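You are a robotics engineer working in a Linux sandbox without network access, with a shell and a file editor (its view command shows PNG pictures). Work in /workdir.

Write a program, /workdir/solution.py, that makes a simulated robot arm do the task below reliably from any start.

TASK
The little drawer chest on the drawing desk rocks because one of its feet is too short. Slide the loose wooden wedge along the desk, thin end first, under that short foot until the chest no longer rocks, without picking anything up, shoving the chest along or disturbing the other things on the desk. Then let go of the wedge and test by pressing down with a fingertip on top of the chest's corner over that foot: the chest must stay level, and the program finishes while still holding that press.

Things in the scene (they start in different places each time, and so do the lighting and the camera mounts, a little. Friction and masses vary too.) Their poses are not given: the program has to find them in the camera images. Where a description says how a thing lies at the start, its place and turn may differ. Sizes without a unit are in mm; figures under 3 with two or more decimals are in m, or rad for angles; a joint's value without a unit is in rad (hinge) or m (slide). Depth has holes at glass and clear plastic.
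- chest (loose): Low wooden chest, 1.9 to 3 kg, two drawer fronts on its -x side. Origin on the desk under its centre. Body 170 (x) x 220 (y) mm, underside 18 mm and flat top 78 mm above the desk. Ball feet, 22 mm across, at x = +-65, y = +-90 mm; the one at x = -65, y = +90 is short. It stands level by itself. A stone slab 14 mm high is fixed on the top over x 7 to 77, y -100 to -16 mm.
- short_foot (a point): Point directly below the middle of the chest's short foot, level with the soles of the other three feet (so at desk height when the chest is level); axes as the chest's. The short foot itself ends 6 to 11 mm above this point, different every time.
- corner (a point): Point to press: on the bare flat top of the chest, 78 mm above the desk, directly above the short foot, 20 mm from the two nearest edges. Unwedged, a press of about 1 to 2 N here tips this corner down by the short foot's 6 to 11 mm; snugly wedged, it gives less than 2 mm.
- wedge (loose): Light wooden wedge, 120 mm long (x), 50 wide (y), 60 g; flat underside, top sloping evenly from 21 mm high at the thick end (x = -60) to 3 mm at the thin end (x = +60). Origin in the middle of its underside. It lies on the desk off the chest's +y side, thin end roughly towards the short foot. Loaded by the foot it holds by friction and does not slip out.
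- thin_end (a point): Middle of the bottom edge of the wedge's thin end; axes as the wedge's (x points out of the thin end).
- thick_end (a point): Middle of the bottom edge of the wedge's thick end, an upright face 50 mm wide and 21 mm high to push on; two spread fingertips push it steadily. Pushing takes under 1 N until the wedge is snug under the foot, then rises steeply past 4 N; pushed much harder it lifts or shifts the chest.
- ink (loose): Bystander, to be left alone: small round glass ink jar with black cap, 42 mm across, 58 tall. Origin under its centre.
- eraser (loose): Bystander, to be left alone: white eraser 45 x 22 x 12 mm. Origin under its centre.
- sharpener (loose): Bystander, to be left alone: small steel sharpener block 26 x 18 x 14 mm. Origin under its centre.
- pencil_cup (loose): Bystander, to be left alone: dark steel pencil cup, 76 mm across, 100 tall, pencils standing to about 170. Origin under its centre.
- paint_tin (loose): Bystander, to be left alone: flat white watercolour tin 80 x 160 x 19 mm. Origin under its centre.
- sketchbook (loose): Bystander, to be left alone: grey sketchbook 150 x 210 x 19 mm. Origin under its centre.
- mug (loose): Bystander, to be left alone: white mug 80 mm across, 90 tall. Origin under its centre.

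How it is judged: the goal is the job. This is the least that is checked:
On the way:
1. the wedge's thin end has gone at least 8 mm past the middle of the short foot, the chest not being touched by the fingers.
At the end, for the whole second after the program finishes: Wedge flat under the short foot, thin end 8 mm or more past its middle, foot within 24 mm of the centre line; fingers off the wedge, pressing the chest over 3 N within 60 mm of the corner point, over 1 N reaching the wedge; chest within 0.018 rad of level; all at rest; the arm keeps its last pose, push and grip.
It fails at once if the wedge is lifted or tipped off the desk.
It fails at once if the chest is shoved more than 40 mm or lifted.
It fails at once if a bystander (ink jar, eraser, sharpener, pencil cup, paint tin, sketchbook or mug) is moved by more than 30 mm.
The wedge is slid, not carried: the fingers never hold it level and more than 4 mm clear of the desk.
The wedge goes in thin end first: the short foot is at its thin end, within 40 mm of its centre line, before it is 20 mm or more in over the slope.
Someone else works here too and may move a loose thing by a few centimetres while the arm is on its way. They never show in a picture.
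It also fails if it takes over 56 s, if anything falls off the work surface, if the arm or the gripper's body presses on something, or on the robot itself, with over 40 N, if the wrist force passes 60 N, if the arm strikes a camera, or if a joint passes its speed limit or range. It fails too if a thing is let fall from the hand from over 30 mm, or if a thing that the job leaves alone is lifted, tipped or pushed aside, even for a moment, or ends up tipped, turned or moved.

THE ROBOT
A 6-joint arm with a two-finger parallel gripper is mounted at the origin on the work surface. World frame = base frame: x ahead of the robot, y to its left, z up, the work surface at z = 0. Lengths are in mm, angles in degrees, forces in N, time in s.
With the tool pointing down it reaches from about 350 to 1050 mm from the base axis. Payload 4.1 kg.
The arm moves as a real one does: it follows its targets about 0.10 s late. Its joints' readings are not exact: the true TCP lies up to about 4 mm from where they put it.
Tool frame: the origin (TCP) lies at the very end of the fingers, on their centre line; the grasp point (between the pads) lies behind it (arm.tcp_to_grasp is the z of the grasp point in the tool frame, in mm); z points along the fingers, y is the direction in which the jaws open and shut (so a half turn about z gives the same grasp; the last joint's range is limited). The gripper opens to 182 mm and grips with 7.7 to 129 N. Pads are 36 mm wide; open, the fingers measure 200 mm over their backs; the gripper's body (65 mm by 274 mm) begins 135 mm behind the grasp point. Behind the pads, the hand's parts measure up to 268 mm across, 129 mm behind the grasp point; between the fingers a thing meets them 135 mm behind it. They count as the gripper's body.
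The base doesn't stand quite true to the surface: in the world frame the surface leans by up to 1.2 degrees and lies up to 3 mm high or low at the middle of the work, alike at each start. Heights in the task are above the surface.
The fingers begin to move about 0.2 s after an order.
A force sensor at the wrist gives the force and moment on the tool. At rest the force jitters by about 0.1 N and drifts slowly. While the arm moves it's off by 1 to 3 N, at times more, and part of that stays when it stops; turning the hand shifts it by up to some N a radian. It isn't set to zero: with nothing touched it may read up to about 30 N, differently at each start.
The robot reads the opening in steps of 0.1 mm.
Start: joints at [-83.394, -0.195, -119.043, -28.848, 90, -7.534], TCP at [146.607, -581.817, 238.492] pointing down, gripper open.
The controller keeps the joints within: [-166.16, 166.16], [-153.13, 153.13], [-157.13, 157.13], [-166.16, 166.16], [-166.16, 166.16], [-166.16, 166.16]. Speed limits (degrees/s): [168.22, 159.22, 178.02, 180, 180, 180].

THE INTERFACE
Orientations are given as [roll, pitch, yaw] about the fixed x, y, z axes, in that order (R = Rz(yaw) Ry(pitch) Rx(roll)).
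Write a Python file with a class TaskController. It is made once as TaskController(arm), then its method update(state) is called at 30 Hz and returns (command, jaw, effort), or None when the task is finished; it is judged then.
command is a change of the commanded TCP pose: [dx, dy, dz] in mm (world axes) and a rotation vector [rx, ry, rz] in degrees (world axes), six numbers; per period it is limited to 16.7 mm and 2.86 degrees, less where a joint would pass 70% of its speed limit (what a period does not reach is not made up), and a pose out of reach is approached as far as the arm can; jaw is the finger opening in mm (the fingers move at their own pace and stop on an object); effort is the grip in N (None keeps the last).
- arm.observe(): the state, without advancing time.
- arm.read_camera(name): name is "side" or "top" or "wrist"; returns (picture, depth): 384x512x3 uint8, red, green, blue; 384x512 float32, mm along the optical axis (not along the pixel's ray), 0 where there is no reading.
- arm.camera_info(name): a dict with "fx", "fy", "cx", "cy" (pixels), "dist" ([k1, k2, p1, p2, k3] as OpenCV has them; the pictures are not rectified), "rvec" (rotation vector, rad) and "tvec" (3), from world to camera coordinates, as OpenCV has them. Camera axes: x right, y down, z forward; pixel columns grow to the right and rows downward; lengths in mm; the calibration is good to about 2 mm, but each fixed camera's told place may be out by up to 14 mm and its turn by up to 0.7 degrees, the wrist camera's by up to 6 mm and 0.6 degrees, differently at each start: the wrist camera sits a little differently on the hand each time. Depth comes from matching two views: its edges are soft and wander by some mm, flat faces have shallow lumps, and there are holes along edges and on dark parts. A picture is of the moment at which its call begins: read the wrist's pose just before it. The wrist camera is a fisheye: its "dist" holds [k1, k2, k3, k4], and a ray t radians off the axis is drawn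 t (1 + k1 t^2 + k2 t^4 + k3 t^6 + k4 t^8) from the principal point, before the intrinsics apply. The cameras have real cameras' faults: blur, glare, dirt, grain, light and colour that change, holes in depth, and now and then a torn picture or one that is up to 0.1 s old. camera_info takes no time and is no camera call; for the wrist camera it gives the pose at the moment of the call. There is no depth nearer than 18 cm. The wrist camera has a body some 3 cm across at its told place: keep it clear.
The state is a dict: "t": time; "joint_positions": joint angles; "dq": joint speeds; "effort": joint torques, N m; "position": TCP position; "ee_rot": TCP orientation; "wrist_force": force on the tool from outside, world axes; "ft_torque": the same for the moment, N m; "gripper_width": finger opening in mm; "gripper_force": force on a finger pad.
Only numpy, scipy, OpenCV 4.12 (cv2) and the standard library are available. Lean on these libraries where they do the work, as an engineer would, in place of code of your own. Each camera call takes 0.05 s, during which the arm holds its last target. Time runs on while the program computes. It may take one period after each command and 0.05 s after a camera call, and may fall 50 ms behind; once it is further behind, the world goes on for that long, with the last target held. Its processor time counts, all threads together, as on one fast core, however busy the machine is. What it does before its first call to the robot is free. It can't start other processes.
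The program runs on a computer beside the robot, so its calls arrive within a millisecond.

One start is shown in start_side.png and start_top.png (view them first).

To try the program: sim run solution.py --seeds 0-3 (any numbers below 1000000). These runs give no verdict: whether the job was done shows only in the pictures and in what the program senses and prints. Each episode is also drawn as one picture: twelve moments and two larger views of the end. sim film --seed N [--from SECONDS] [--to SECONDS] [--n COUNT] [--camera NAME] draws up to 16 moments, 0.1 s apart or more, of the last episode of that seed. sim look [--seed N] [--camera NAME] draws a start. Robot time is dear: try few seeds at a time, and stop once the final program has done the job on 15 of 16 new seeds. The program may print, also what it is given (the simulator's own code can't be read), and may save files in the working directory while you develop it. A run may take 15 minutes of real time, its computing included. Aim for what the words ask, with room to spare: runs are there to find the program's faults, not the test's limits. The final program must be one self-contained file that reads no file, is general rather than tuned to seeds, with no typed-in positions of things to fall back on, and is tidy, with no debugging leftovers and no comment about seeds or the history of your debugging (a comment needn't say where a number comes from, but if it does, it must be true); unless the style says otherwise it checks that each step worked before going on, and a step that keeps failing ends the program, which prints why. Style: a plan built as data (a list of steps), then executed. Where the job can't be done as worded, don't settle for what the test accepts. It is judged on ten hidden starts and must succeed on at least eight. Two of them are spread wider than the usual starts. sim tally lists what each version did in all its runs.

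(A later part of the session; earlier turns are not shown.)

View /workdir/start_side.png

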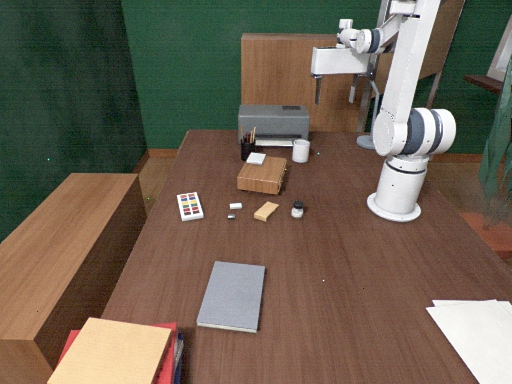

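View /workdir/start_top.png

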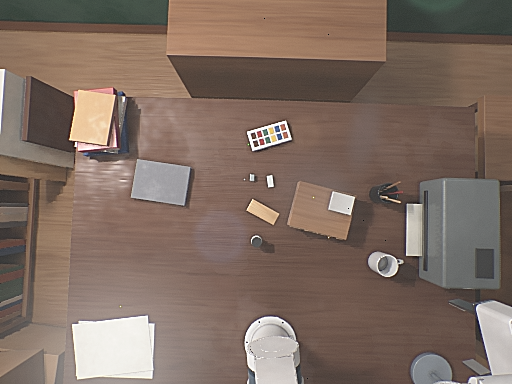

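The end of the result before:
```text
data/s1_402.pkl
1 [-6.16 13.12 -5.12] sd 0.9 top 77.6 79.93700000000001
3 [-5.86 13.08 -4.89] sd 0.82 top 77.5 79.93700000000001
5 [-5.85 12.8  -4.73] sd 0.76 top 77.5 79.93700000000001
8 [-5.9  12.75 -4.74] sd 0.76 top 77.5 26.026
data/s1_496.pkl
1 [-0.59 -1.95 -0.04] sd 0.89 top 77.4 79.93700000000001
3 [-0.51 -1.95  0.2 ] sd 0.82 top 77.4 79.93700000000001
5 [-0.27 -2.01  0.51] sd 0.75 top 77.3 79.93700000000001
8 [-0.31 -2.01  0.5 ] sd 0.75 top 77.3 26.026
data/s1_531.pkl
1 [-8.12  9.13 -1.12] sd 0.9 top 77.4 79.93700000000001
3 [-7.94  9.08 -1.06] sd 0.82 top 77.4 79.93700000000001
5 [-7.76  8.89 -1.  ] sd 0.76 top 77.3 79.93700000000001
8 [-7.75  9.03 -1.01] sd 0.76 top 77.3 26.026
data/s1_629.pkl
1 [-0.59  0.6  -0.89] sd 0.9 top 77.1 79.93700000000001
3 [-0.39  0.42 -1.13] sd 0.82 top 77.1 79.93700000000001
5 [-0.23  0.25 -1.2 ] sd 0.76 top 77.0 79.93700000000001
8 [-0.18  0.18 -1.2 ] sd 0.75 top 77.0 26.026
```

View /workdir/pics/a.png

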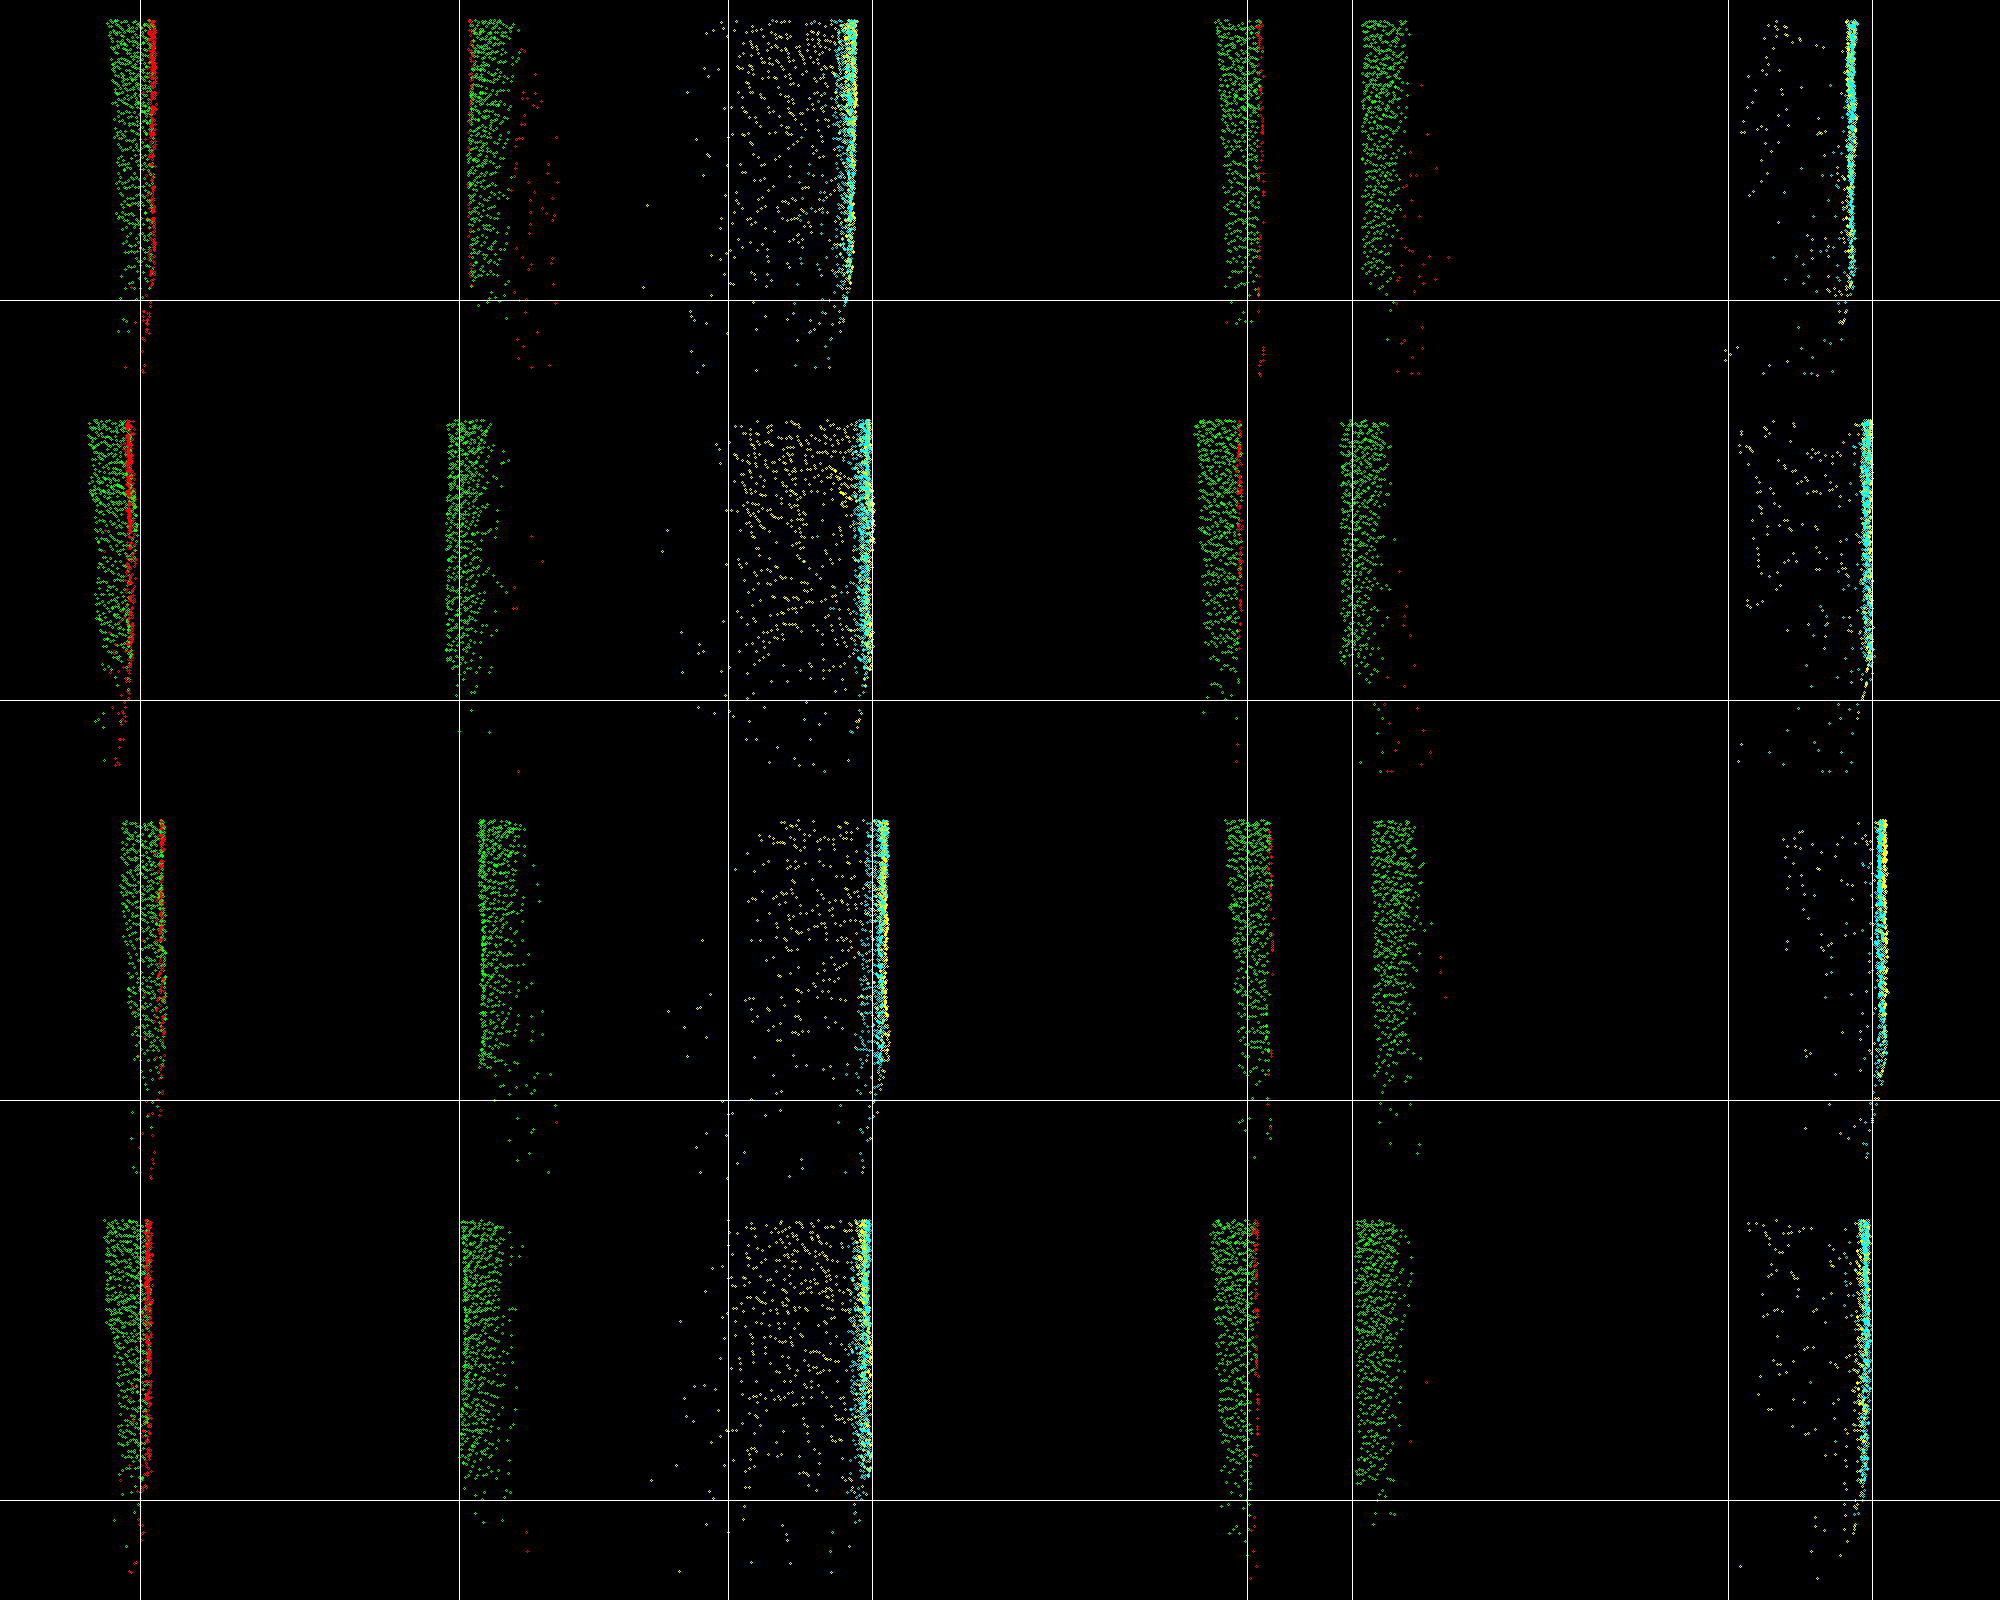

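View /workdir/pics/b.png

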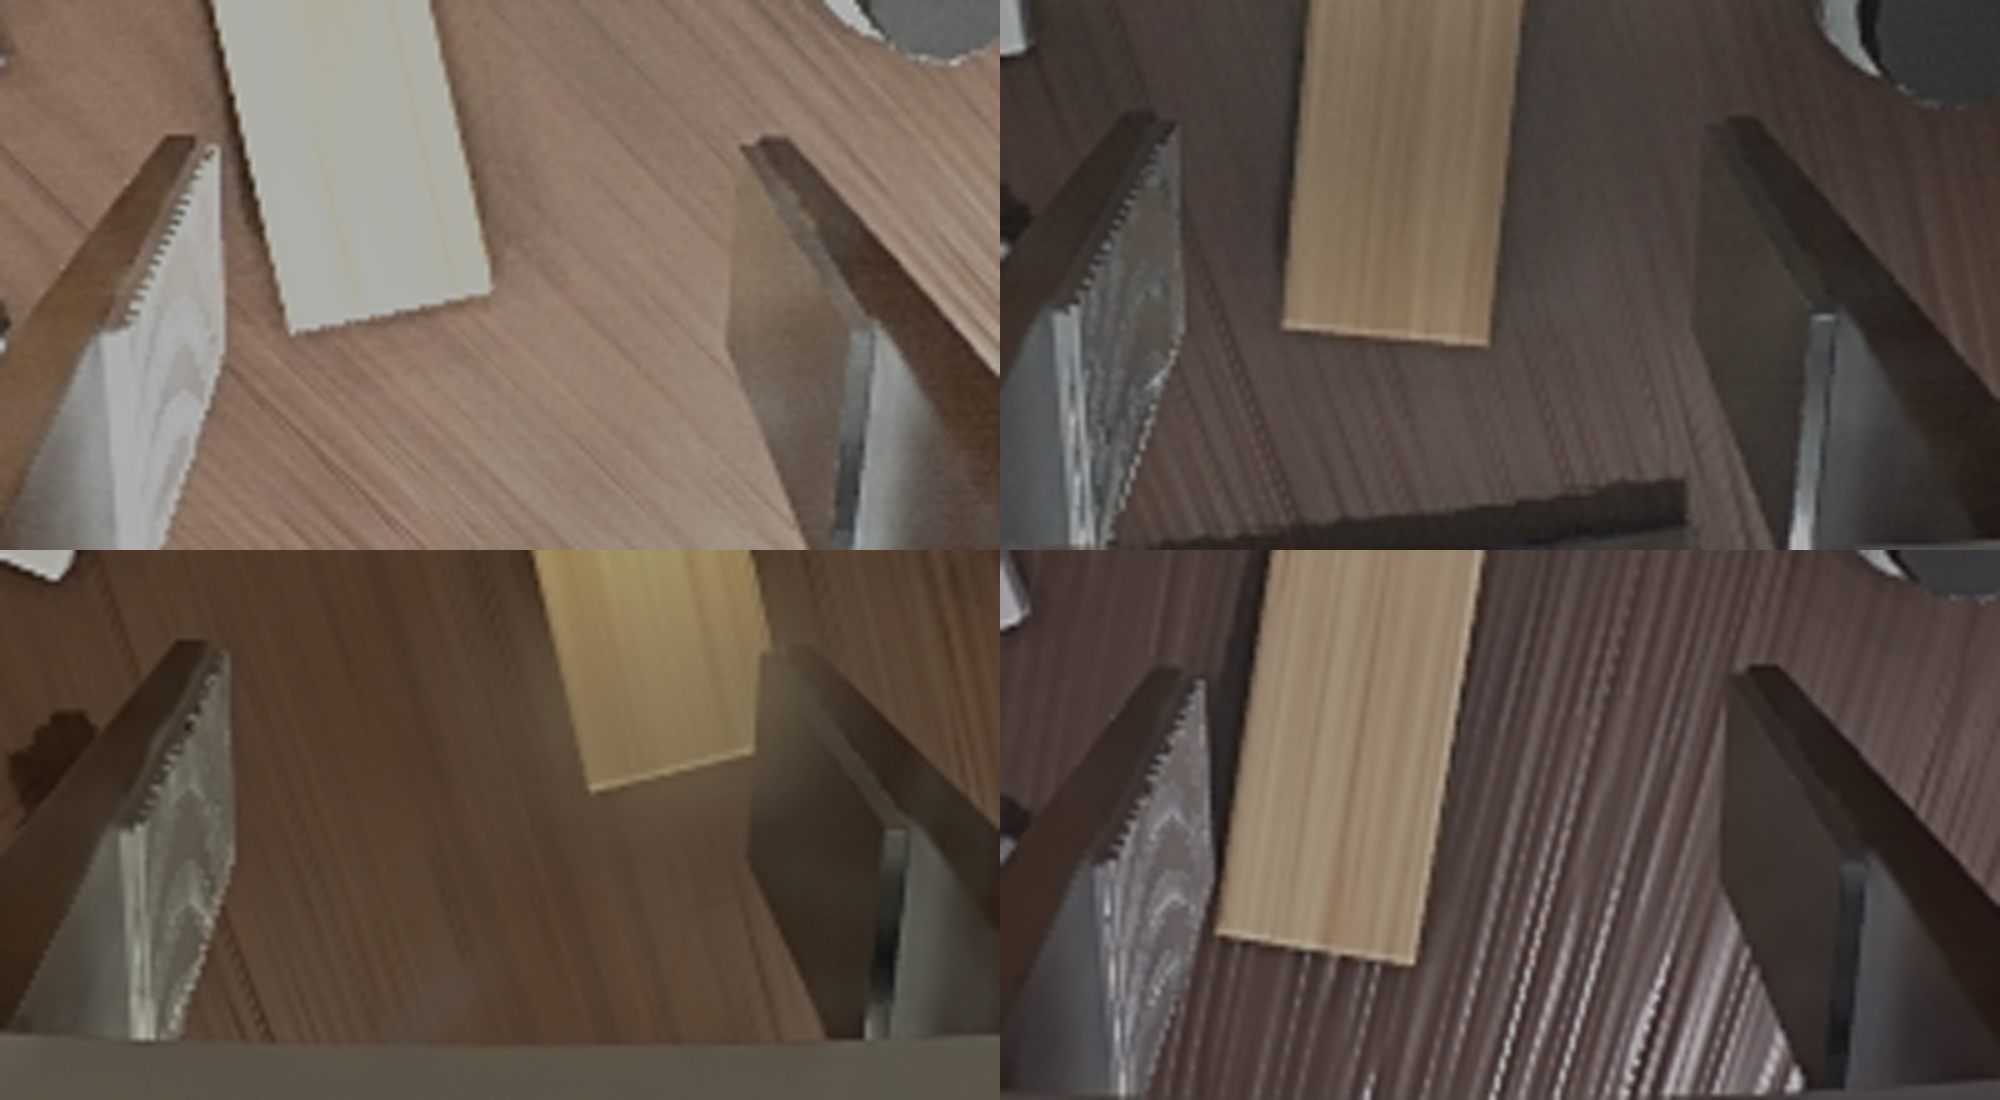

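```bash
cd /workdir; cat > solution.py <<'E'
"""Slide a wedge under the short foot of a rocking chest, then test it with a press.

The top camera finds the chest; everything finer is measured in the wrist camera's depth.
The wedge is aimed between the loosely spaced fingers, pushed home from behind by feel, and
the chest's tilt is measured while the corner is pressed. PLAN, near the end, lists the steps.

Units are mm, N, s and rad. A pose on the desk is an array (x, y, yaw).
"""
from collections import Counter, deque, namedtuple

import cv2
import numpy as np
from scipy.optimize import least_squares
from scipy.spatial.transform import Rotation
from scipy.special import expit

RATE = 30
TIME_LIMIT = 54.0
MAX_FAILURES = 3

# The things, in their own frames. A box is (x min, x max, y min, y max).
CHEST_BOX = (-85, 85, -110, 110)
CHEST_TOP = 78
SLAB_BOX = (7, 77, -100, -16)
SLAB_TOP = 92
SHORT_FOOT = (-65, 90)
KNOB_MARGIN = 20
WEDGE_BOX = (-60, 60, -25, 25)
WEDGE_HALF_LENGTH = 60
WEDGE_WIDTH = 50

# The hand. Its x axis, and with it the wrist camera, faces the way the wedge is pushed.
PAD_HALF_WIDTH = 18
FINGER_THICKNESS = 10
WRIST_LIMIT = np.radians(162)
GRIP_FORCE = 7.7
JAW_WIDE = 182
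JAW_GUIDE = WEDGE_WIDTH + 1
JAW_PINCH = WEDGE_WIDTH - 6
JAW_RELEASE = WEDGE_WIDTH + 8
JAW_PUSH = 26

# Fingertip heights above the desk.
SURVEY_HEIGHT = 270
HOVER_HEIGHT = 105
WORK_HEIGHT = 7

SURVEY_SETBACK = 160          # of the hand from the short foot
PUSH_STATION = -(WEDGE_HALF_LENGTH + PAD_HALF_WIDTH)  # hand's x in the wedge's frame, pushing
PUSH_GAP = 7                  # left behind the wedge when the fingers come down
GOOD_CLEARANCE = 9
LEAST_CLEARANCE = 3
MAX_SKEW = np.radians(28)     # of the push from square to the chest's side
AIM_TOLERANCE = np.radians(4)
SNUG_DEPTHS = (12, 66)        # how far past the foot a snug wedge's thin end can be
MAX_OFF_CENTRE = 14           # of the foot from the wedge's centre line
MAX_TILT = 0.012

BUMP_FORCE = 8.0
TOUCH_FORCE = 2.5
SNUG_FORCE = 3.5
PRESS_FORCE = 8.0
DOWN = np.array([0.0, 0.0, -1.0])


class StepFailed(Exception):
    """A step's check did not pass; the message says why."""


def require(condition, reason):
    if not condition:
        raise StepFailed(reason)


# ---------------------------------------------------------------- plane geometry

def wrap(angle):
    return (angle + np.pi) % (2 * np.pi) - np.pi


def unit(yaw):
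    return np.array([np.cos(yaw), np.sin(yaw)])


def bearing(start, end):
    return np.arctan2(end[1] - start[1], end[0] - start[0])


def rotation(yaw):
    return np.column_stack([unit(yaw), unit(yaw + np.pi / 2)])


def to_world(pose, points):
    return np.asarray(points) @ rotation(pose[2]).T + pose[:2]


def to_local(pose, points):
    return (np.asarray(points) - pose[:2]) @ rotation(pose[2])


def ahead(pose, distance):
    """The pose moved along its own x axis."""
    return np.r_[to_world(pose, (distance, 0)), pose[2]]


def same_pose(a, b, distance, degrees):
    return np.hypot(*(a - b)[:2]) < distance and abs(wrap(a[2] - b[2])) < np.radians(degrees)


def box_distance(points, box):
    """Distance of points from a box's outline, negative inside."""
    dx = np.maximum(box[0] - points[..., 0], points[..., 0] - box[1])
    dy = np.maximum(box[2] - points[..., 1], points[..., 1] - box[3])
    return np.hypot(np.maximum(dx, 0), np.maximum(dy, 0)) + np.minimum(np.maximum(dx, dy), 0)


def clearance(points, pose, box):
    return box_distance(to_local(pose, points), box).min(initial=np.inf)


def fingers_box(jaw):
    half = jaw / 2 + FINGER_THICKNESS
    return -PAD_HALF_WIDTH, PAD_HALF_WIDTH, -half, half


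def wedge_top(x):
    return 12 - 0.15 * x


def fit_plane(points, tolerances):
    """Coefficients of z = a x + b y + c, fitted to ever fewer outliers."""
    design = np.column_stack([points[:, :2], np.ones(len(points))])
    plane = np.array([0, 0, np.median(points[:, 2])])
    for tolerance in tolerances:
        near = np.abs(design @ plane - points[:, 2]) < tolerance
        require(near.sum() > 200, "too few depth readings on a flat face")
        plane = np.linalg.lstsq(design[near], points[near, 2], rcond=None)[0]
    return plane


# ---------------------------------------------------------------- perception

# A shape is a list of patches: level boxes whose heights are compared with a height map.
# A patch hides those listed after it; the last is the bare desk around the thing.
Patch = namedtuple("Patch", "box height tolerance weight")
CHEST_SHAPE = [Patch(SLAB_BOX, SLAB_TOP, 7, 1), Patch(CHEST_BOX, CHEST_TOP, 7, 1),
               Patch((-110, 110, -135, 135), 0, 30, 1)]
WEDGE_SHAPE = [Patch((x, x + 20, -25, 25), wedge_top(x + 10), 2.7, 1) for x in range(-60, 60, 20)]
WEDGE_SHAPE.append(Patch((-69, 69, -34, 34), 0, 3, 0.5))


class Camera:
    """Turns a camera's depth pictures into views."""

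    def __init__(self, arm, name):
        self.arm, self.name = arm, name
        self.correction = np.zeros(3)     # to the camera's told place, in the tool frame
        info = arm.camera_info(name)
        matrix = np.array([[info["fx"], 0, info["cx"]], [0, info["fy"], info["cy"]], [0, 0, 1]])
        pixels = np.dstack(np.meshgrid(np.arange(512.0), np.arange(384.0))).reshape(-1, 1, 2)
        lens = cv2.fisheye if name == "wrist" else cv2
        rays = lens.undistortPoints(pixels, matrix, np.asarray(info["dist"])).reshape(-1, 2)
        self.rays = np.column_stack([rays, np.ones(len(rays))])

    def view(self):
        state, info = self.arm.observe(), self.arm.camera_info(self.name)
        depth = cv2.medianBlur(self.arm.read_camera(self.name)[1], 3).ravel()
        turn = cv2.Rodrigues(np.asarray(info["rvec"]))[0]
        tool = Rotation.from_euler("xyz", state["ee_rot"], degrees=True).as_matrix()
        origin = tool @ self.correction - turn.T @ info["tvec"]
        return View(origin, self.rays @ turn, depth, state, tool)


class View:
    """One depth picture as points, with their heights above the desk seen in it."""

    def __init__(self, origin, rays, depth, state, tool):
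        self.origin, self.rays, self.jaw = origin, rays, state["gripper_width"]
        pixels = np.flatnonzero(depth)
        points = origin + rays[pixels] * depth[pixels, None]
        in_tool = (points - state["position"]) @ tool
        on_hand = (in_tool[:, 2] < 4) & (np.abs(in_tool[:, 0]) < PAD_HALF_WIDTH + 9) \
            & (np.abs(np.abs(in_tool[:, 1]) - self.jaw / 2 - 5) < 16)
        self.hand_points = in_tool[on_hand]
        self.pixels, points = pixels[~on_hand], points[~on_hand]
        sample = points[::12]
        self.desk = fit_plane(sample[np.abs(sample[:, 2]) < 35], (15, 8, 4, 3))
        self.xy = points[:, :2]
        self.height = points[:, 2] - self.xy @ self.desk[:2] - self.desk[2]

    def finger_offset(self):
        """Where the fingers' front faces appear in the tool frame, less where they are."""
        points = self.hand_points
        points = points[(points[:, 2] > -65) & (points[:, 2] < -12) & (points[:, 0] > 5)]
        middles = []
        for finger in (points[points[:, 1] < 0], points[points[:, 1] > 0]):
            require(len(finger) > 40, "the wrist camera does not show both fingers")
            front = finger[finger[:, 0] > np.percentile(finger[:, 0], 85) - 2]
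            middles.append([np.median(front[:, 0]), np.percentile(front[:, 1], (10, 90)).mean()])
        x, y = np.mean(middles, axis=0)
        return np.array([x - PAD_HALF_WIDTH, y, 0])

    def search(self, shape, centre, reach, yaws, cell, ceiling=np.inf):
        """Best pose of a shape in a height map of what lies below the ceiling."""
        radius = int(np.hypot(shape[-1].box[1], shape[-1].box[3]) / cell) + 1
        half = int(reach / cell) + radius
        size = 2 * half + 1
        index = np.rint((self.xy - centre) / cell).astype(int) + half
        keep = (index.min(axis=1) >= 0) & (index.max(axis=1) < size) & (self.height < ceiling)
        flat = index[keep] @ (size, 1)
        count = np.bincount(flat, minlength=size * size).reshape(size, size)
        total = np.bincount(flat, self.height[keep], size * size).reshape(size, size)
        heights = total / np.maximum(count, 1)
        votes = [np.float32(np.where(np.abs(heights - patch.height) < patch.tolerance, 1, -1)
                            * (count > 0) * patch.weight) for patch in shape]
        steps = np.arange(-radius, radius + 1) * cell
        grid = np.dstack(np.meshgrid(steps, steps, indexing="ij"))
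        best_score, best_pose = -np.inf, None
        for yaw in yaws:
            local = grid @ rotation(yaw)
            score, taken = 0, np.zeros(grid.shape[:2], bool)
            for patch, vote in zip(shape, votes):
                mask = (box_distance(local, patch.box) <= 0) & ~taken
                taken |= mask
                score = score + cv2.matchTemplate(vote, np.float32(mask), cv2.TM_CCORR)
            peak = np.unravel_index(score.argmax(), score.shape)
            if score[peak] > best_score:
                best_score = score[peak]
                best_pose = np.r_[centre + (np.array(peak) + radius - half) * cell, yaw]
        return best_pose

    def fit_chest(self, guess):
        """Fit the outline of the chest's top to the pixels that show that height."""
        normal = np.r_[-self.desk[:2], 1]
        along = (self.desk[2] + CHEST_TOP - self.origin @ normal) / (self.rays @ normal)
        xy = self.origin[:2] + self.rays[:, :2] * along[:, None]
        on_top = np.zeros(len(xy))
        on_top[self.pixels[np.abs(self.height - CHEST_TOP - 7) < 15]] = 1
        outside = box_distance(to_local(guess, xy), CHEST_BOX)
        band = np.flatnonzero(np.abs(outside) < 14)
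        require(len(band) > 500, "the chest is out of view")
        band = band[::len(band) // 3000 + 1]

        def misfit(pose):
            return expit(-box_distance(to_local(pose, xy[band]), CHEST_BOX) / 1.5) - on_top[band]

        fit = least_squares(misfit, guess, x_scale=(1, 1, 0.01), max_nfev=15)
        require(np.mean(np.abs(fit.fun) > 0.5) < 0.15, "nothing in view fits the chest")
        return fit.x

    def fit_wedge(self, guess):
        """Fit the wedge's sloping top and its outline to the low points around it."""
        near = (box_distance(to_local(guess, self.xy), WEDGE_BOX) < 12) & (self.height < 27)
        near = np.flatnonzero(near)
        near = near[::len(near) // 3000 + 1]
        xy, height = self.xy[near], self.height[near]
        require(len(near) > 500, "the wedge is out of view")

        def misfit(pose):
            local = to_local(pose, xy)
            return wedge_top(local[:, 0]) * expit(-box_distance(local, WEDGE_BOX) / 1.2) - height

        fit = least_squares(misfit, guess, x_scale=(1, 1, 0.02), loss="soft_l1", max_nfev=20)
        inside = box_distance(to_local(fit.x, xy), WEDGE_BOX) < -3
        require(inside.sum() > 250 and np.mean(np.abs(fit.fun[inside]) < 2) > 0.8,
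                "nothing in view fits the wedge")
        return fit.x

    def chest_slope(self, chest):
        """Gradient of the chest's bare top relative to the desk."""
        local = to_local(chest, self.xy)
        bare = (box_distance(local, CHEST_BOX) < -8) & (box_distance(local, SLAB_BOX) > 8) \
            & (np.abs(self.height - CHEST_TOP) < 14)
        require(bare.sum() > 2000, "the chest's top is out of view")
        return fit_plane(np.column_stack([local[bare], self.height[bare]])[::3], (12, 4, 2))[:2]


class Scene:
    """What is known of the desk, the chest, the wedge and the things in the way."""

    CELL = 3

    def __init__(self):
        self.chest = self.wedge = self.desk = None
        self.occupied = np.zeros(0, complex)    # cells holding bystanders, as x + iy

    @property
    def foot(self):
        return to_world(self.chest, SHORT_FOOT)

    @property
    def inward(self):
        """The heading square into the chest's side at the short foot."""
        return wrap(self.chest[2] - np.pi / 2)

    @property
    def clutter(self):
        return np.column_stack([self.occupied.real, self.occupied.imag]) * self.CELL

    def desk_z(self, xy):
        return self.desk[:2] @ xy[:2] + self.desk[2]

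    def foot_on_wedge(self):
        """How far the thin end is past the foot, and the foot's offset from the centre line."""
        x, y = to_local(self.wedge, self.foot)
        return WEDGE_HALF_LENGTH - x, y

    def aim_error(self):
        return wrap(bearing(self.wedge, self.foot) - self.wedge[2])

    def locate(self, view, search):
        """Update the chest and the wedge, following them from their last poses if possible."""
        if not search:
            try:
                chest, wedge = view.fit_chest(self.chest), view.fit_wedge(self.wedge)
                if same_pose(chest, self.chest, 8, 4) and same_pose(wedge, self.wedge, 8, 8):
                    self.chest, self.wedge = chest, wedge
                    return
            except StepFailed:
                pass
        yaws = self.chest[2] + np.radians(np.arange(-30, 31, 5))
        self.chest = view.fit_chest(view.search(CHEST_SHAPE, self.chest[:2], 80, yaws, 4))
        yaws = self.inward + np.radians(np.arange(-72, 73, 8))
        centre = self.foot - 110 * unit(self.inward)
        self.wedge = view.fit_wedge(view.search(WEDGE_SHAPE, centre, 150, yaws, 3, ceiling=30))

    def map_clutter(self, view):
        """Note what else stands near the wedge; cells out of sight keep their last state."""
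        near = np.hypot(*(view.xy - self.wedge[:2]).T) < 200
        xy, height = view.xy[near], view.height[near]
        other = (height > 6) & (height < 75) \
            & (box_distance(to_local(self.wedge, xy), WEDGE_BOX) > 5) \
            & (box_distance(to_local(self.chest, xy), CHEST_BOX) > KNOB_MARGIN)
        cells = np.rint(xy / self.CELL) @ (1, 1j)
        found, count = np.unique(cells[other], return_counts=True)
        self.occupied = np.union1d(np.setdiff1d(self.occupied, cells), found[count > 1])

    def finger_room(self, hand, jaw):
        """Distance from the lowered fingers to the nearest bystander or the chest."""
        box = fingers_box(jaw)
        corners = to_world(hand, [(x, y) for x in box[:2] for y in np.linspace(*box[2:], 7)])
        return min(clearance(self.clutter, hand, box), clearance(corners, self.chest, CHEST_BOX))

    def push_room(self, wedge):
        """Least distance to a bystander while a wedge at this pose is pushed to the foot."""
        lane = (PUSH_STATION - PUSH_GAP - PAD_HALF_WIDTH, to_local(wedge, self.foot)[0],
                *WEDGE_BOX[2:])
        return clearance(self.clutter, wedge, lane)


# ---------------------------------------------------------------- motion

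class Hand:
    """The downward-pointing hand. Its motions are generators of one command per period."""

    def __init__(self, state):
        self.forces = deque(maxlen=6)
        self.sense(state)
        self.target = self.measured()
        self.jaw = JAW_WIDE

    def sense(self, state):
        self.state = state
        self.forces.append(np.asarray(state["wrist_force"]))

    def measured(self):
        """The hand's (x, y, z, yaw)."""
        return np.r_[self.state["position"], np.radians(self.state["ee_rot"][2])]

    @property
    def pose(self):
        return self.target[[0, 1, 3]]

    def force(self, periods):
        return np.mean(list(self.forces)[-periods:], axis=0)

    def reachable(self, pose):
        """The pose with its yaw kept within the last joint's range."""
        now = self.measured()
        swing = wrap(np.arctan2(pose[1], pose[0]) - np.arctan2(now[1], now[0]))
        wrist = np.radians(self.state["joint_positions"][5]) + swing - wrap(pose[2] - now[3])
        return pose + (0, 0, wrist - np.clip(wrist, -WRIST_LIMIT, WRIST_LIMIT))

    def step(self, change):
        self.target = self.target + change
        yield np.r_[change[:3], 0, 0, np.degrees(change[3])]

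    def wait(self, seconds):
        for _ in range(round(seconds * RATE)):
            yield np.zeros(6)

    def set_jaw(self, opening):
        """Move the fingers and wait until they arrive or stop on something."""
        self.jaw = opening
        widths = deque(maxlen=12)
        while abs(self.state["gripper_width"] - opening) > 0.5:
            widths.append(self.state["gripper_width"])
            if len(widths) == widths.maxlen and np.ptp(widths) < 0.3:
                return
            yield np.zeros(6)

    def move(self, pose, z, speed=200, turn_speed=0.9, bump=BUMP_FORCE, settle=0.3):
        """Move smoothly along a straight line; meeting something fails the step."""
        change = np.r_[pose[:2], z, pose[2]] - self.target
        change[3] = wrap(change[3])
        length = np.linalg.norm(change[:3])
        seconds = max(1.5 * length / speed, 1.5 * abs(change[3]) / turn_speed,
                      np.sqrt(length / 200), 0.2)
        phase = np.linspace(0, 1, int(seconds * RATE) + 2)
        rest = self.force(4)
        for share in np.diff(phase ** 2 * (3 - 2 * phase)):
            yield from self.step(change * share)
            if np.linalg.norm(self.force(2) - rest) > bump:
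                yield from self.yield_to_contact()
                raise StepFailed("the hand met something on its way")
        yield from self.wait(settle)

    def feel(self, direction, distance, speed, force):
        """Creep until resisted by the force; return the hand's place then, or None if never."""
        rest = self.force(6)
        travelled = periods = 0
        while travelled < distance:
            periods += 1
            stride = speed / RATE * min(periods / 6, 1)
            travelled += stride
            yield from self.step(np.r_[direction * stride, 0])
            if (rest - self.force(2)) @ direction > force:
                return self.measured()
        return None

    def yield_to_contact(self):
        """Bring the target back to where the hand is, so that it stops pushing."""
        change = self.measured() - self.target
        for _ in range(3):
            yield from self.step(np.r_[change[:3] / 3, 0])


# ---------------------------------------------------------------- the job

class Job:
    """The steps of the plan. Each checks its result and raises StepFailed if it is wrong."""

    def __init__(self, arm):
        self.top, self.wrist = Camera(arm, "top"), Camera(arm, "wrist")
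        self.hand = Hand(arm.observe())
        self.scene = Scene()
        self.desk_felt = False

    # ---- helpers

    def go(self, pose, height, **how):
        yield from self.hand.move(pose, self.scene.desk_z(pose) + height, **how)

    def look(self, search=False):
        """Measure the scene with the wrist camera until two pictures agree."""
        scene, last, reason = self.scene, None, "the wrist pictures disagree"
        for _ in range(5):
            try:
                view = self.wrist.view()
                scene.locate(view, search and last is None)
            except StepFailed as failure:
                reason = str(failure)
                continue
            if last and same_pose(scene.chest, last[0], 4, 2) \
                    and same_pose(scene.wedge, last[1], 2.5, 2.5):
                scene.chest, scene.wedge = (scene.chest + last[0]) / 2, (scene.wedge + last[1]) / 2
                return view
            last = scene.chest, scene.wedge
        raise StepFailed(reason)

    def rise(self):
        """Let go of whatever the fingers touch and go straight up."""
        hand = self.hand
        if self.scene.desk is None or hand.target[2] > self.scene.desk_z(hand.pose) + 100:
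            return
        if hand.jaw in (JAW_GUIDE, JAW_PINCH):
            yield from hand.set_jaw(JAW_RELEASE)
        elif hand.jaw == JAW_PUSH:
            yield from hand.move(ahead(hand.pose, -5), hand.target[2], bump=np.inf, settle=0.1)
        yield from self.go(hand.pose, HOVER_HEIGHT, bump=np.inf, settle=0)

    def lower(self, choose):
        """Bring the fingers down to the desk where choose() says, after a fresh look."""
        hand, scene = self.hand, self.scene
        for _ in range(3):
            pose, jaw = choose()
            hand.jaw = jaw
            yield from self.go(pose, HOVER_HEIGHT, speed=300)
            yield from hand.set_jaw(jaw)
            scene.map_clutter(self.look())
            if same_pose(choose()[0], pose, 12, 8):
                break
        else:
            raise StepFailed("the wedge does not stay in one place")
        pose, jaw = choose()
        hand.jaw = jaw
        yield from self.go(pose, 35, settle=0)
        yield from hand.set_jaw(jaw)
        if not self.desk_felt:
            yield from self.go(pose, 11, speed=80)
            contact = yield from hand.feel(DOWN, 24, 10, TOUCH_FORCE)
            require(contact is not None, "the fingers did not find the desk")
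            yield from hand.yield_to_contact()
            error = contact[2] - scene.desk_z(contact)
            require(error < 9, "the fingers came down on something")
            scene.desk[2] += error
            self.desk_felt = True
        yield from self.go(pose, WORK_HEIGHT, speed=80)

    def straddle_place(self):
        """Hand pose and opening that put a finger on each side of the wedge with most room."""
        scene, options = self.scene, []
        for jaw in (76, 68, 60):
            for station in (-40, -50, -28):
                pose = self.hand.reachable(ahead(scene.wedge, station))
                slack = (jaw - WEDGE_WIDTH) / 2 - PAD_HALF_WIDTH * abs(pose[2] - scene.wedge[2])
                options.append((min(slack, scene.finger_room(pose, jaw), GOOD_CLEARANCE), pose, jaw))
        room, pose, jaw = max(options, key=lambda option: option[0])
        require(room > LEAST_CLEARANCE, "there is no room for the fingers beside the wedge")
        return pose, jaw

    def push_place(self):
        """Hand pose and opening just behind the wedge's thick end."""
        pose = self.hand.reachable(ahead(self.scene.wedge, PUSH_STATION - PUSH_GAP))
        require(self.scene.finger_room(pose, JAW_PUSH) > LEAST_CLEARANCE,
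                "there is no room for the fingers behind the wedge")
        return pose, JAW_PUSH

    def ready_to_push(self, room):
        """Whether the wedge points at the foot along a free lane that the hand can follow."""
        scene = self.scene
        pusher = ahead(scene.wedge, PUSH_STATION - PUSH_GAP)
        aimed = abs(scene.aim_error()) < AIM_TOLERANCE or abs(scene.foot_on_wedge()[1]) < 5
        return aimed and scene.push_room(scene.wedge) > room \
            and abs(wrap(scene.wedge[2] - scene.inward)) < MAX_SKEW + AIM_TOLERANCE \
            and same_pose(self.hand.reachable(pusher), pusher, 1, 3)

    def aimed_place(self):
        """The nearest wedge pose aimed at the foot with a free lane, and how far ahead it is."""
        scene, hand = self.scene, self.hand
        station = to_local(scene.wedge, hand.pose[:2])[0]
        pivot = ahead(scene.wedge, station)
        distance, direct = np.hypot(*(scene.foot - pivot[:2])), bearing(pivot, scene.foot)
        clutter, options = scene.clutter, []
        for advance in (0, 15, 30, 45):
            for heading in direct + np.radians(np.arange(-30, 31, 3)):
                goal = ahead(np.r_[scene.foot, heading], advance - distance - station)
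                pusher = ahead(goal, PUSH_STATION - PUSH_GAP)
                if abs(wrap(heading - scene.inward)) > MAX_SKEW \
                        or not same_pose(hand.reachable(pusher), pusher, 1, 0.1):
                    continue
                room = min(scene.push_room(goal), GOOD_CLEARANCE)
                change = np.r_[(goal - scene.wedge)[:2], wrap(heading - scene.wedge[2])]
                for share in (0.33, 0.67, 1):
                    wedge = scene.wedge + share * change
                    room = min(room, clearance(clutter, wedge, WEDGE_BOX),
                               scene.finger_room(ahead(wedge, station), JAW_RELEASE))
                cost = np.degrees(abs(heading - direct)) + advance + 10 * (GOOD_CLEARANCE - room)
                if room > LEAST_CLEARANCE:
                    options.append((cost, goal, advance))
            if options and min(option[0] for option in options) < advance + 15:
                break
        require(options, "there is no free lane from the wedge to the short foot")
        return min(options, key=lambda option: option[0])[1:]

    def push_line(self):
        """The hand's pose against the thick end, facing the foot, and the way it will go."""
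        scene = self.scene
        turn = np.clip(scene.aim_error(), -AIM_TOLERANCE, AIM_TOLERANCE)
        pose = self.hand.reachable(ahead(scene.wedge + (0, 0, turn), PUSH_STATION))
        return pose, np.r_[unit(pose[2]), scene.desk[:2] @ unit(pose[2])]

    # ---- steps

    def find_chest(self):
        yield from self.hand.wait(0.1)
        view = self.top.view()
        yaws = np.radians(np.arange(-180, 180, 6))
        self.scene.chest = view.fit_chest(view.search(CHEST_SHAPE, np.array([650, 0]), 450, yaws, 7))

    def survey(self):
        hand, scene = self.hand, self.scene
        yield from self.rise()
        hand.jaw = JAW_WIDE
        pose = hand.reachable(ahead(np.r_[scene.foot, scene.inward], -SURVEY_SETBACK))
        yield from hand.move(pose, SURVEY_HEIGHT, speed=450, bump=2 * BUMP_FORCE, settle=0.4)
        if np.linalg.norm((hand.measured() - hand.target)[:3]) > 3:
            hand.target = hand.measured()    # the controller dropped part of the move
        view = self.look(search=True)
        scene.map_clutter(view)
        if not self.desk_felt:
            scene.desk = view.desk.copy()

    def calibrate(self):
        """Correct the wrist camera's told place by where it sees the fingers."""
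        yield from self.hand.set_jaw(100)
        offset = np.median([self.wrist.view().finger_offset() for _ in range(3)], axis=0)
        require(np.linalg.norm(offset) < 12, "the fingers are not where the camera should see them")
        self.wrist.correction -= offset
        self.scene.map_clutter(self.look())

    def aim_wedge(self):
        """Steer the wedge, loose between the fingers, until it points at the short foot."""
        hand, scene = self.hand, self.scene
        if self.ready_to_push(GOOD_CLEARANCE):
            return
        yield from self.lower(self.straddle_place)
        self.look()
        require(abs(to_local(scene.wedge, hand.pose[:2])[1]) < (hand.jaw - WEDGE_WIDTH) / 2 + 2,
                "the wedge is not between the fingers")
        for _ in range(3):
            goal, advance = self.aimed_place()
            # With no room behind it, the wedge is pinched and drawn ahead, held down on the desk.
            yield from hand.set_jaw(JAW_PINCH if advance else JAW_GUIDE)
            height = WORK_HEIGHT - 2 if advance else WORK_HEIGHT
            station = to_local(scene.wedge, hand.pose[:2])[0]
            yield from self.go(hand.pose, height, bump=np.inf, settle=0)
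            yield from self.go(ahead(goal, station), height, speed=60, turn_speed=0.5,
                               bump=25 if advance else BUMP_FORCE)
            yield from hand.set_jaw(JAW_RELEASE)
            scene.wedge = goal
            self.look()
            if self.ready_to_push(LEAST_CLEARANCE + 1):
                yield from self.rise()
                return
        raise StepFailed("the wedge does not come to point at the short foot")

    def get_behind_wedge(self):
        yield from self.lower(self.push_place)
        self.look()
        x, y = to_local(self.scene.wedge, self.hand.pose[:2])
        require(abs(x - PUSH_STATION + PUSH_GAP) < 10 and abs(y) < 6,
                "the fingers are not behind the wedge")
        require(abs(self.scene.aim_error()) < 2 * AIM_TOLERANCE
                or abs(self.scene.foot_on_wedge()[1]) < 8, "the wedge no longer points at the foot")

    def push_to_foot(self):
        """Push the wedge until its thin end is just short of the foot."""
        scene = self.scene
        distance = -scene.foot_on_wedge()[0] - 5
        if distance > 0:
            pose, _ = self.push_line()
            yield from self.go(ahead(pose, -3), WORK_HEIGHT, speed=40, settle=0)
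            yield from self.go(ahead(pose, distance), WORK_HEIGHT, speed=60, bump=5)
            scene.wedge = ahead(pose, distance - PUSH_STATION)
            self.look()
        depth, offset = scene.foot_on_wedge()
        require(depth > -20, "the wedge did not reach the foot")
        require(abs(offset) < MAX_OFF_CENTRE - 4, f"the foot is {offset:.0f} mm off the wedge's line")

    def push_home(self):
        """Push slowly until the foot resists, then take the fingers off the wedge."""
        hand, scene = self.hand, self.scene
        pose, direction = self.push_line()
        gap = max(to_local(hand.pose, pose[:2])[0], 0)
        distance = SNUG_DEPTHS[1] - scene.foot_on_wedge()[0] + gap
        yield from hand.wait(0.2)
        contact = yield from hand.feel(direction, distance, 11, SNUG_FORCE)
        scene.wedge = ahead(hand.pose, -PUSH_STATION)
        yield from hand.yield_to_contact()
        yield from self.go(ahead(hand.pose, -8), WORK_HEIGHT, speed=50, bump=np.inf)
        require(contact is not None, "the foot never resisted the wedge")
        self.look()
        depth, offset = scene.foot_on_wedge()
        print(f"wedge snug {depth:.0f} mm past the foot, {offset:.0f} mm off its centre line")
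        require(depth > SNUG_DEPTHS[0], "the wedge stuck before it was under the foot")
        require(abs(offset) < MAX_OFF_CENTRE, f"the foot is {offset:.0f} mm off the wedge's line")

    def press_corner(self):
        """Press on the corner over the foot, and check that the chest stays level under it."""
        hand, scene = self.hand, self.scene
        yield from self.go(hand.pose, HOVER_HEIGHT, settle=0)
        hand.jaw = 0
        pose = hand.reachable(np.r_[scene.foot, scene.inward])
        yield from self.go(pose, HOVER_HEIGHT)
        view = self.wrist.view()
        chest = view.fit_chest(scene.chest)
        require(same_pose(chest, scene.chest, 8, 4), "the chest has moved since it was wedged")
        level = view.chest_slope(chest)
        yield from self.go(pose, CHEST_TOP + 8, speed=80)
        rest = hand.force(6)
        contact = yield from hand.feel(DOWN, 26, 6, TOUCH_FORCE)
        require(contact is not None, "the fingers did not find the chest's top")
        yield from self.hold_press(rest)
        slope = np.median([self.wrist.view().chest_slope(chest) for _ in range(3)], axis=0)
        tilt = np.linalg.norm(slope - level)
        require(tilt < MAX_TILT, f"the chest still rocks, by {tilt:.3f} rad")
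        press = yield from self.hold_press(rest)
        print(f"pressing the corner with {press:.1f} N; the chest tilts by {tilt:.4f} rad")

    def hold_press(self, rest):
        """Adjust the hand's height until the press stays near its goal; return the press."""
        hand, steady = self.hand, 0
        for _ in range(5 * RATE):
            press = (hand.force(2) - rest)[2]
            error = PRESS_FORCE - press
            steady = steady + 1 if abs(error) < 2 else 0
            if steady > RATE / 2:
                return press
            stride = np.clip(0.012 * error, -0.15, 0.15) if abs(error) > 1 else 0
            yield from hand.step(np.r_[DOWN * stride, 0])
        raise StepFailed("the press does not settle")


Step = namedtuple("Step", "name action resume_at")
PLAN = [
    Step("find the chest", Job.find_chest, resume_at="find the chest"),
    Step("survey", Job.survey, resume_at="survey"),
    Step("calibrate the wrist camera", Job.calibrate, resume_at="survey"),
    Step("aim the wedge", Job.aim_wedge, resume_at="survey"),
    Step("get behind the wedge", Job.get_behind_wedge, resume_at="survey"),
    Step("push the wedge to the foot", Job.push_to_foot, resume_at="survey"),
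    Step("push the wedge home", Job.push_home, resume_at="survey"),
    Step("press the corner", Job.press_corner, resume_at="survey"),
]


class TaskController:
    def __init__(self, arm):
        self.job = Job(arm)
        self.commands = self.execute(PLAN)

    def execute(self, plan):
        names = [step.name for step in plan]
        failures, index = Counter(), 0
        while index < len(plan):
            step = plan[index]
            try:
                yield from step.action(self.job)
                index += 1
            except StepFailed as failure:
                failures[step.name] += 1
                print(f"'{step.name}' failed at {self.job.hand.state['t']:.1f} s: {failure}")
                if failures[step.name] == MAX_FAILURES:
                    print(f"giving up: '{step.name}' keeps failing")
                    return
                index = names.index(step.resume_at)
        print("done")

    def update(self, state):
        if state["t"] > TIME_LIMIT:
            print("giving up: out of time")
            return None
        self.job.hand.sense(state)
        command = next(self.commands, None)
        return None if command is None else (command, self.job.hand.jaw, GRIP_FORCE)
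E
cat > dev/off.py <<'E'
import pickle,glob,time,sys,numpy as np
sys.path.insert(0,'.')
import cv2;cv2.setNumThreads(1)
from solution import *
np.set_printoptions(suppress=True,precision=2,linewidth=170)
class Arm:
    def set(s,sh): s.n,s.st,s.ci,s.im,s.dp=sh
    def observe(s):return s.st
    def camera_info(s,n):return s.ci
    def read_camera(s,n):return s.im,s.dp
D=lambda p:p*[1,1,57.3]
if __name__=='__main__':
  for f in sorted(glob.glob('data/s1*')):
    d=pickle.load(open(f,'rb'));a=Arm();a.set(d['shots'][0]);t=time.process_time()
    v=Camera(a,'top').view();S=Scene()
    S.chest=v.fit_chest(v.search(CHEST_SHAPE,np.array([650,0]),450,np.radians(np.arange(-180,180,6)),7));print(f,D(S.chest),time.process_time()-t)
    a.set(d['shots'][1]);c=Camera(a,'wrist')
    for i in (1,3,4,5,6,8):
        a.set(d['shots'][i]);t=time.process_time();v=c.view();t1=time.process_time();S.locate(v,i==1);t2=time.process_time();S.map_clutter(v)
        print(i,D(S.chest),S.foot,D(S.wedge),v.finger_offset(),v.chest_slope(S.chest)*1000,len(S.occupied),round(S.push_room(S.wedge)),np.diff([t,t1,t2,time.process_time()]))
E
OMP_NUM_THREADS=1 python3 dev/off.py
```

```text
data/s1_402.pkl [ 405.95 -155.18  -43.03] 0.130265321
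1 [ 417.05 -148.2   -43.04] [430.96 -38.06] [ 526.53   31.63 -120.13] [-5.21  2.78  0.  ] [ 2.66 -1.34] 311 15 [0.01 0.1  0.01]
3 [ 418.28 -148.1   -43.02] [432.15 -37.95] [ 527.13   31.09 -119.8 ] [-5.1   2.71  0.  ] [ 2.07 -1.4 ] 341 5 [0.01 0.02 0.01]
4 [ 418.16 -148.29  -42.74] [431.49 -38.07] [ 527.45   30.78 -120.41] [-5.22  2.79  0.  ] [ 2.52 -1.03] 367 -25 [0.01 0.02 0.01]
5 [ 419.95 -146.72  -43.34] [434.44 -36.65] [ 527.85   30.45 -120.16] [-5.15  2.85  0.  ] [ 2.95 -1.88] 396 5 [0.01 0.03 0.02]
6 [ 419.8  -146.74  -43.26] [434.14 -36.65] [ 527.75   30.58 -120.13] [-5.4   2.86  0.  ] [ 2.5  -0.33] 397 5 [0.01 0.02 0.02]
8 [ 419.96 -146.9   -43.38] [434.52 -36.84] [ 527.02   28.63 -119.97] [-5.08  2.73  0.  ] [ 2.34 -0.67] 468 5 [0.01 0.02 0.01]
Traceback (most recent call last):
  File "/workdir/dev/off.py", line 16, in <module>
    S.chest=v.fit_chest(v.search(CHEST_SHAPE,np.array([650,0]),450,np.radians(np.arange(-180,180,6)),7));print(f,D(S.chest),time.process_time()-t)
            ~~~~~~~~~~~^^^^^^^^^^^^^^^^^^^^^^^^^^^^^^^^^^^^^^^^^^^^^^^^^^^^^^^^^^^^^^^^^^^^^^^^^^^^^^^^^
  File "/workdir/solution.py", line 248, in fit_chest
    require(np.mean(np.abs(fit.fun) > 0.5) < 0.15, "nothing in view fits the chest")
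    ~~~~~~~^^^^^^^^^^^^^^^^^^^^^^^^^^^^^^^^^^^^^^^^^^^^^^^^^^^^^^^^^^^^^^^^^^^^^^^^^
  File "/workdir/solution.py", line 72, in require
    raise StepFailed(reason)
solution.StepFailed: nothing in view fits the chest
```

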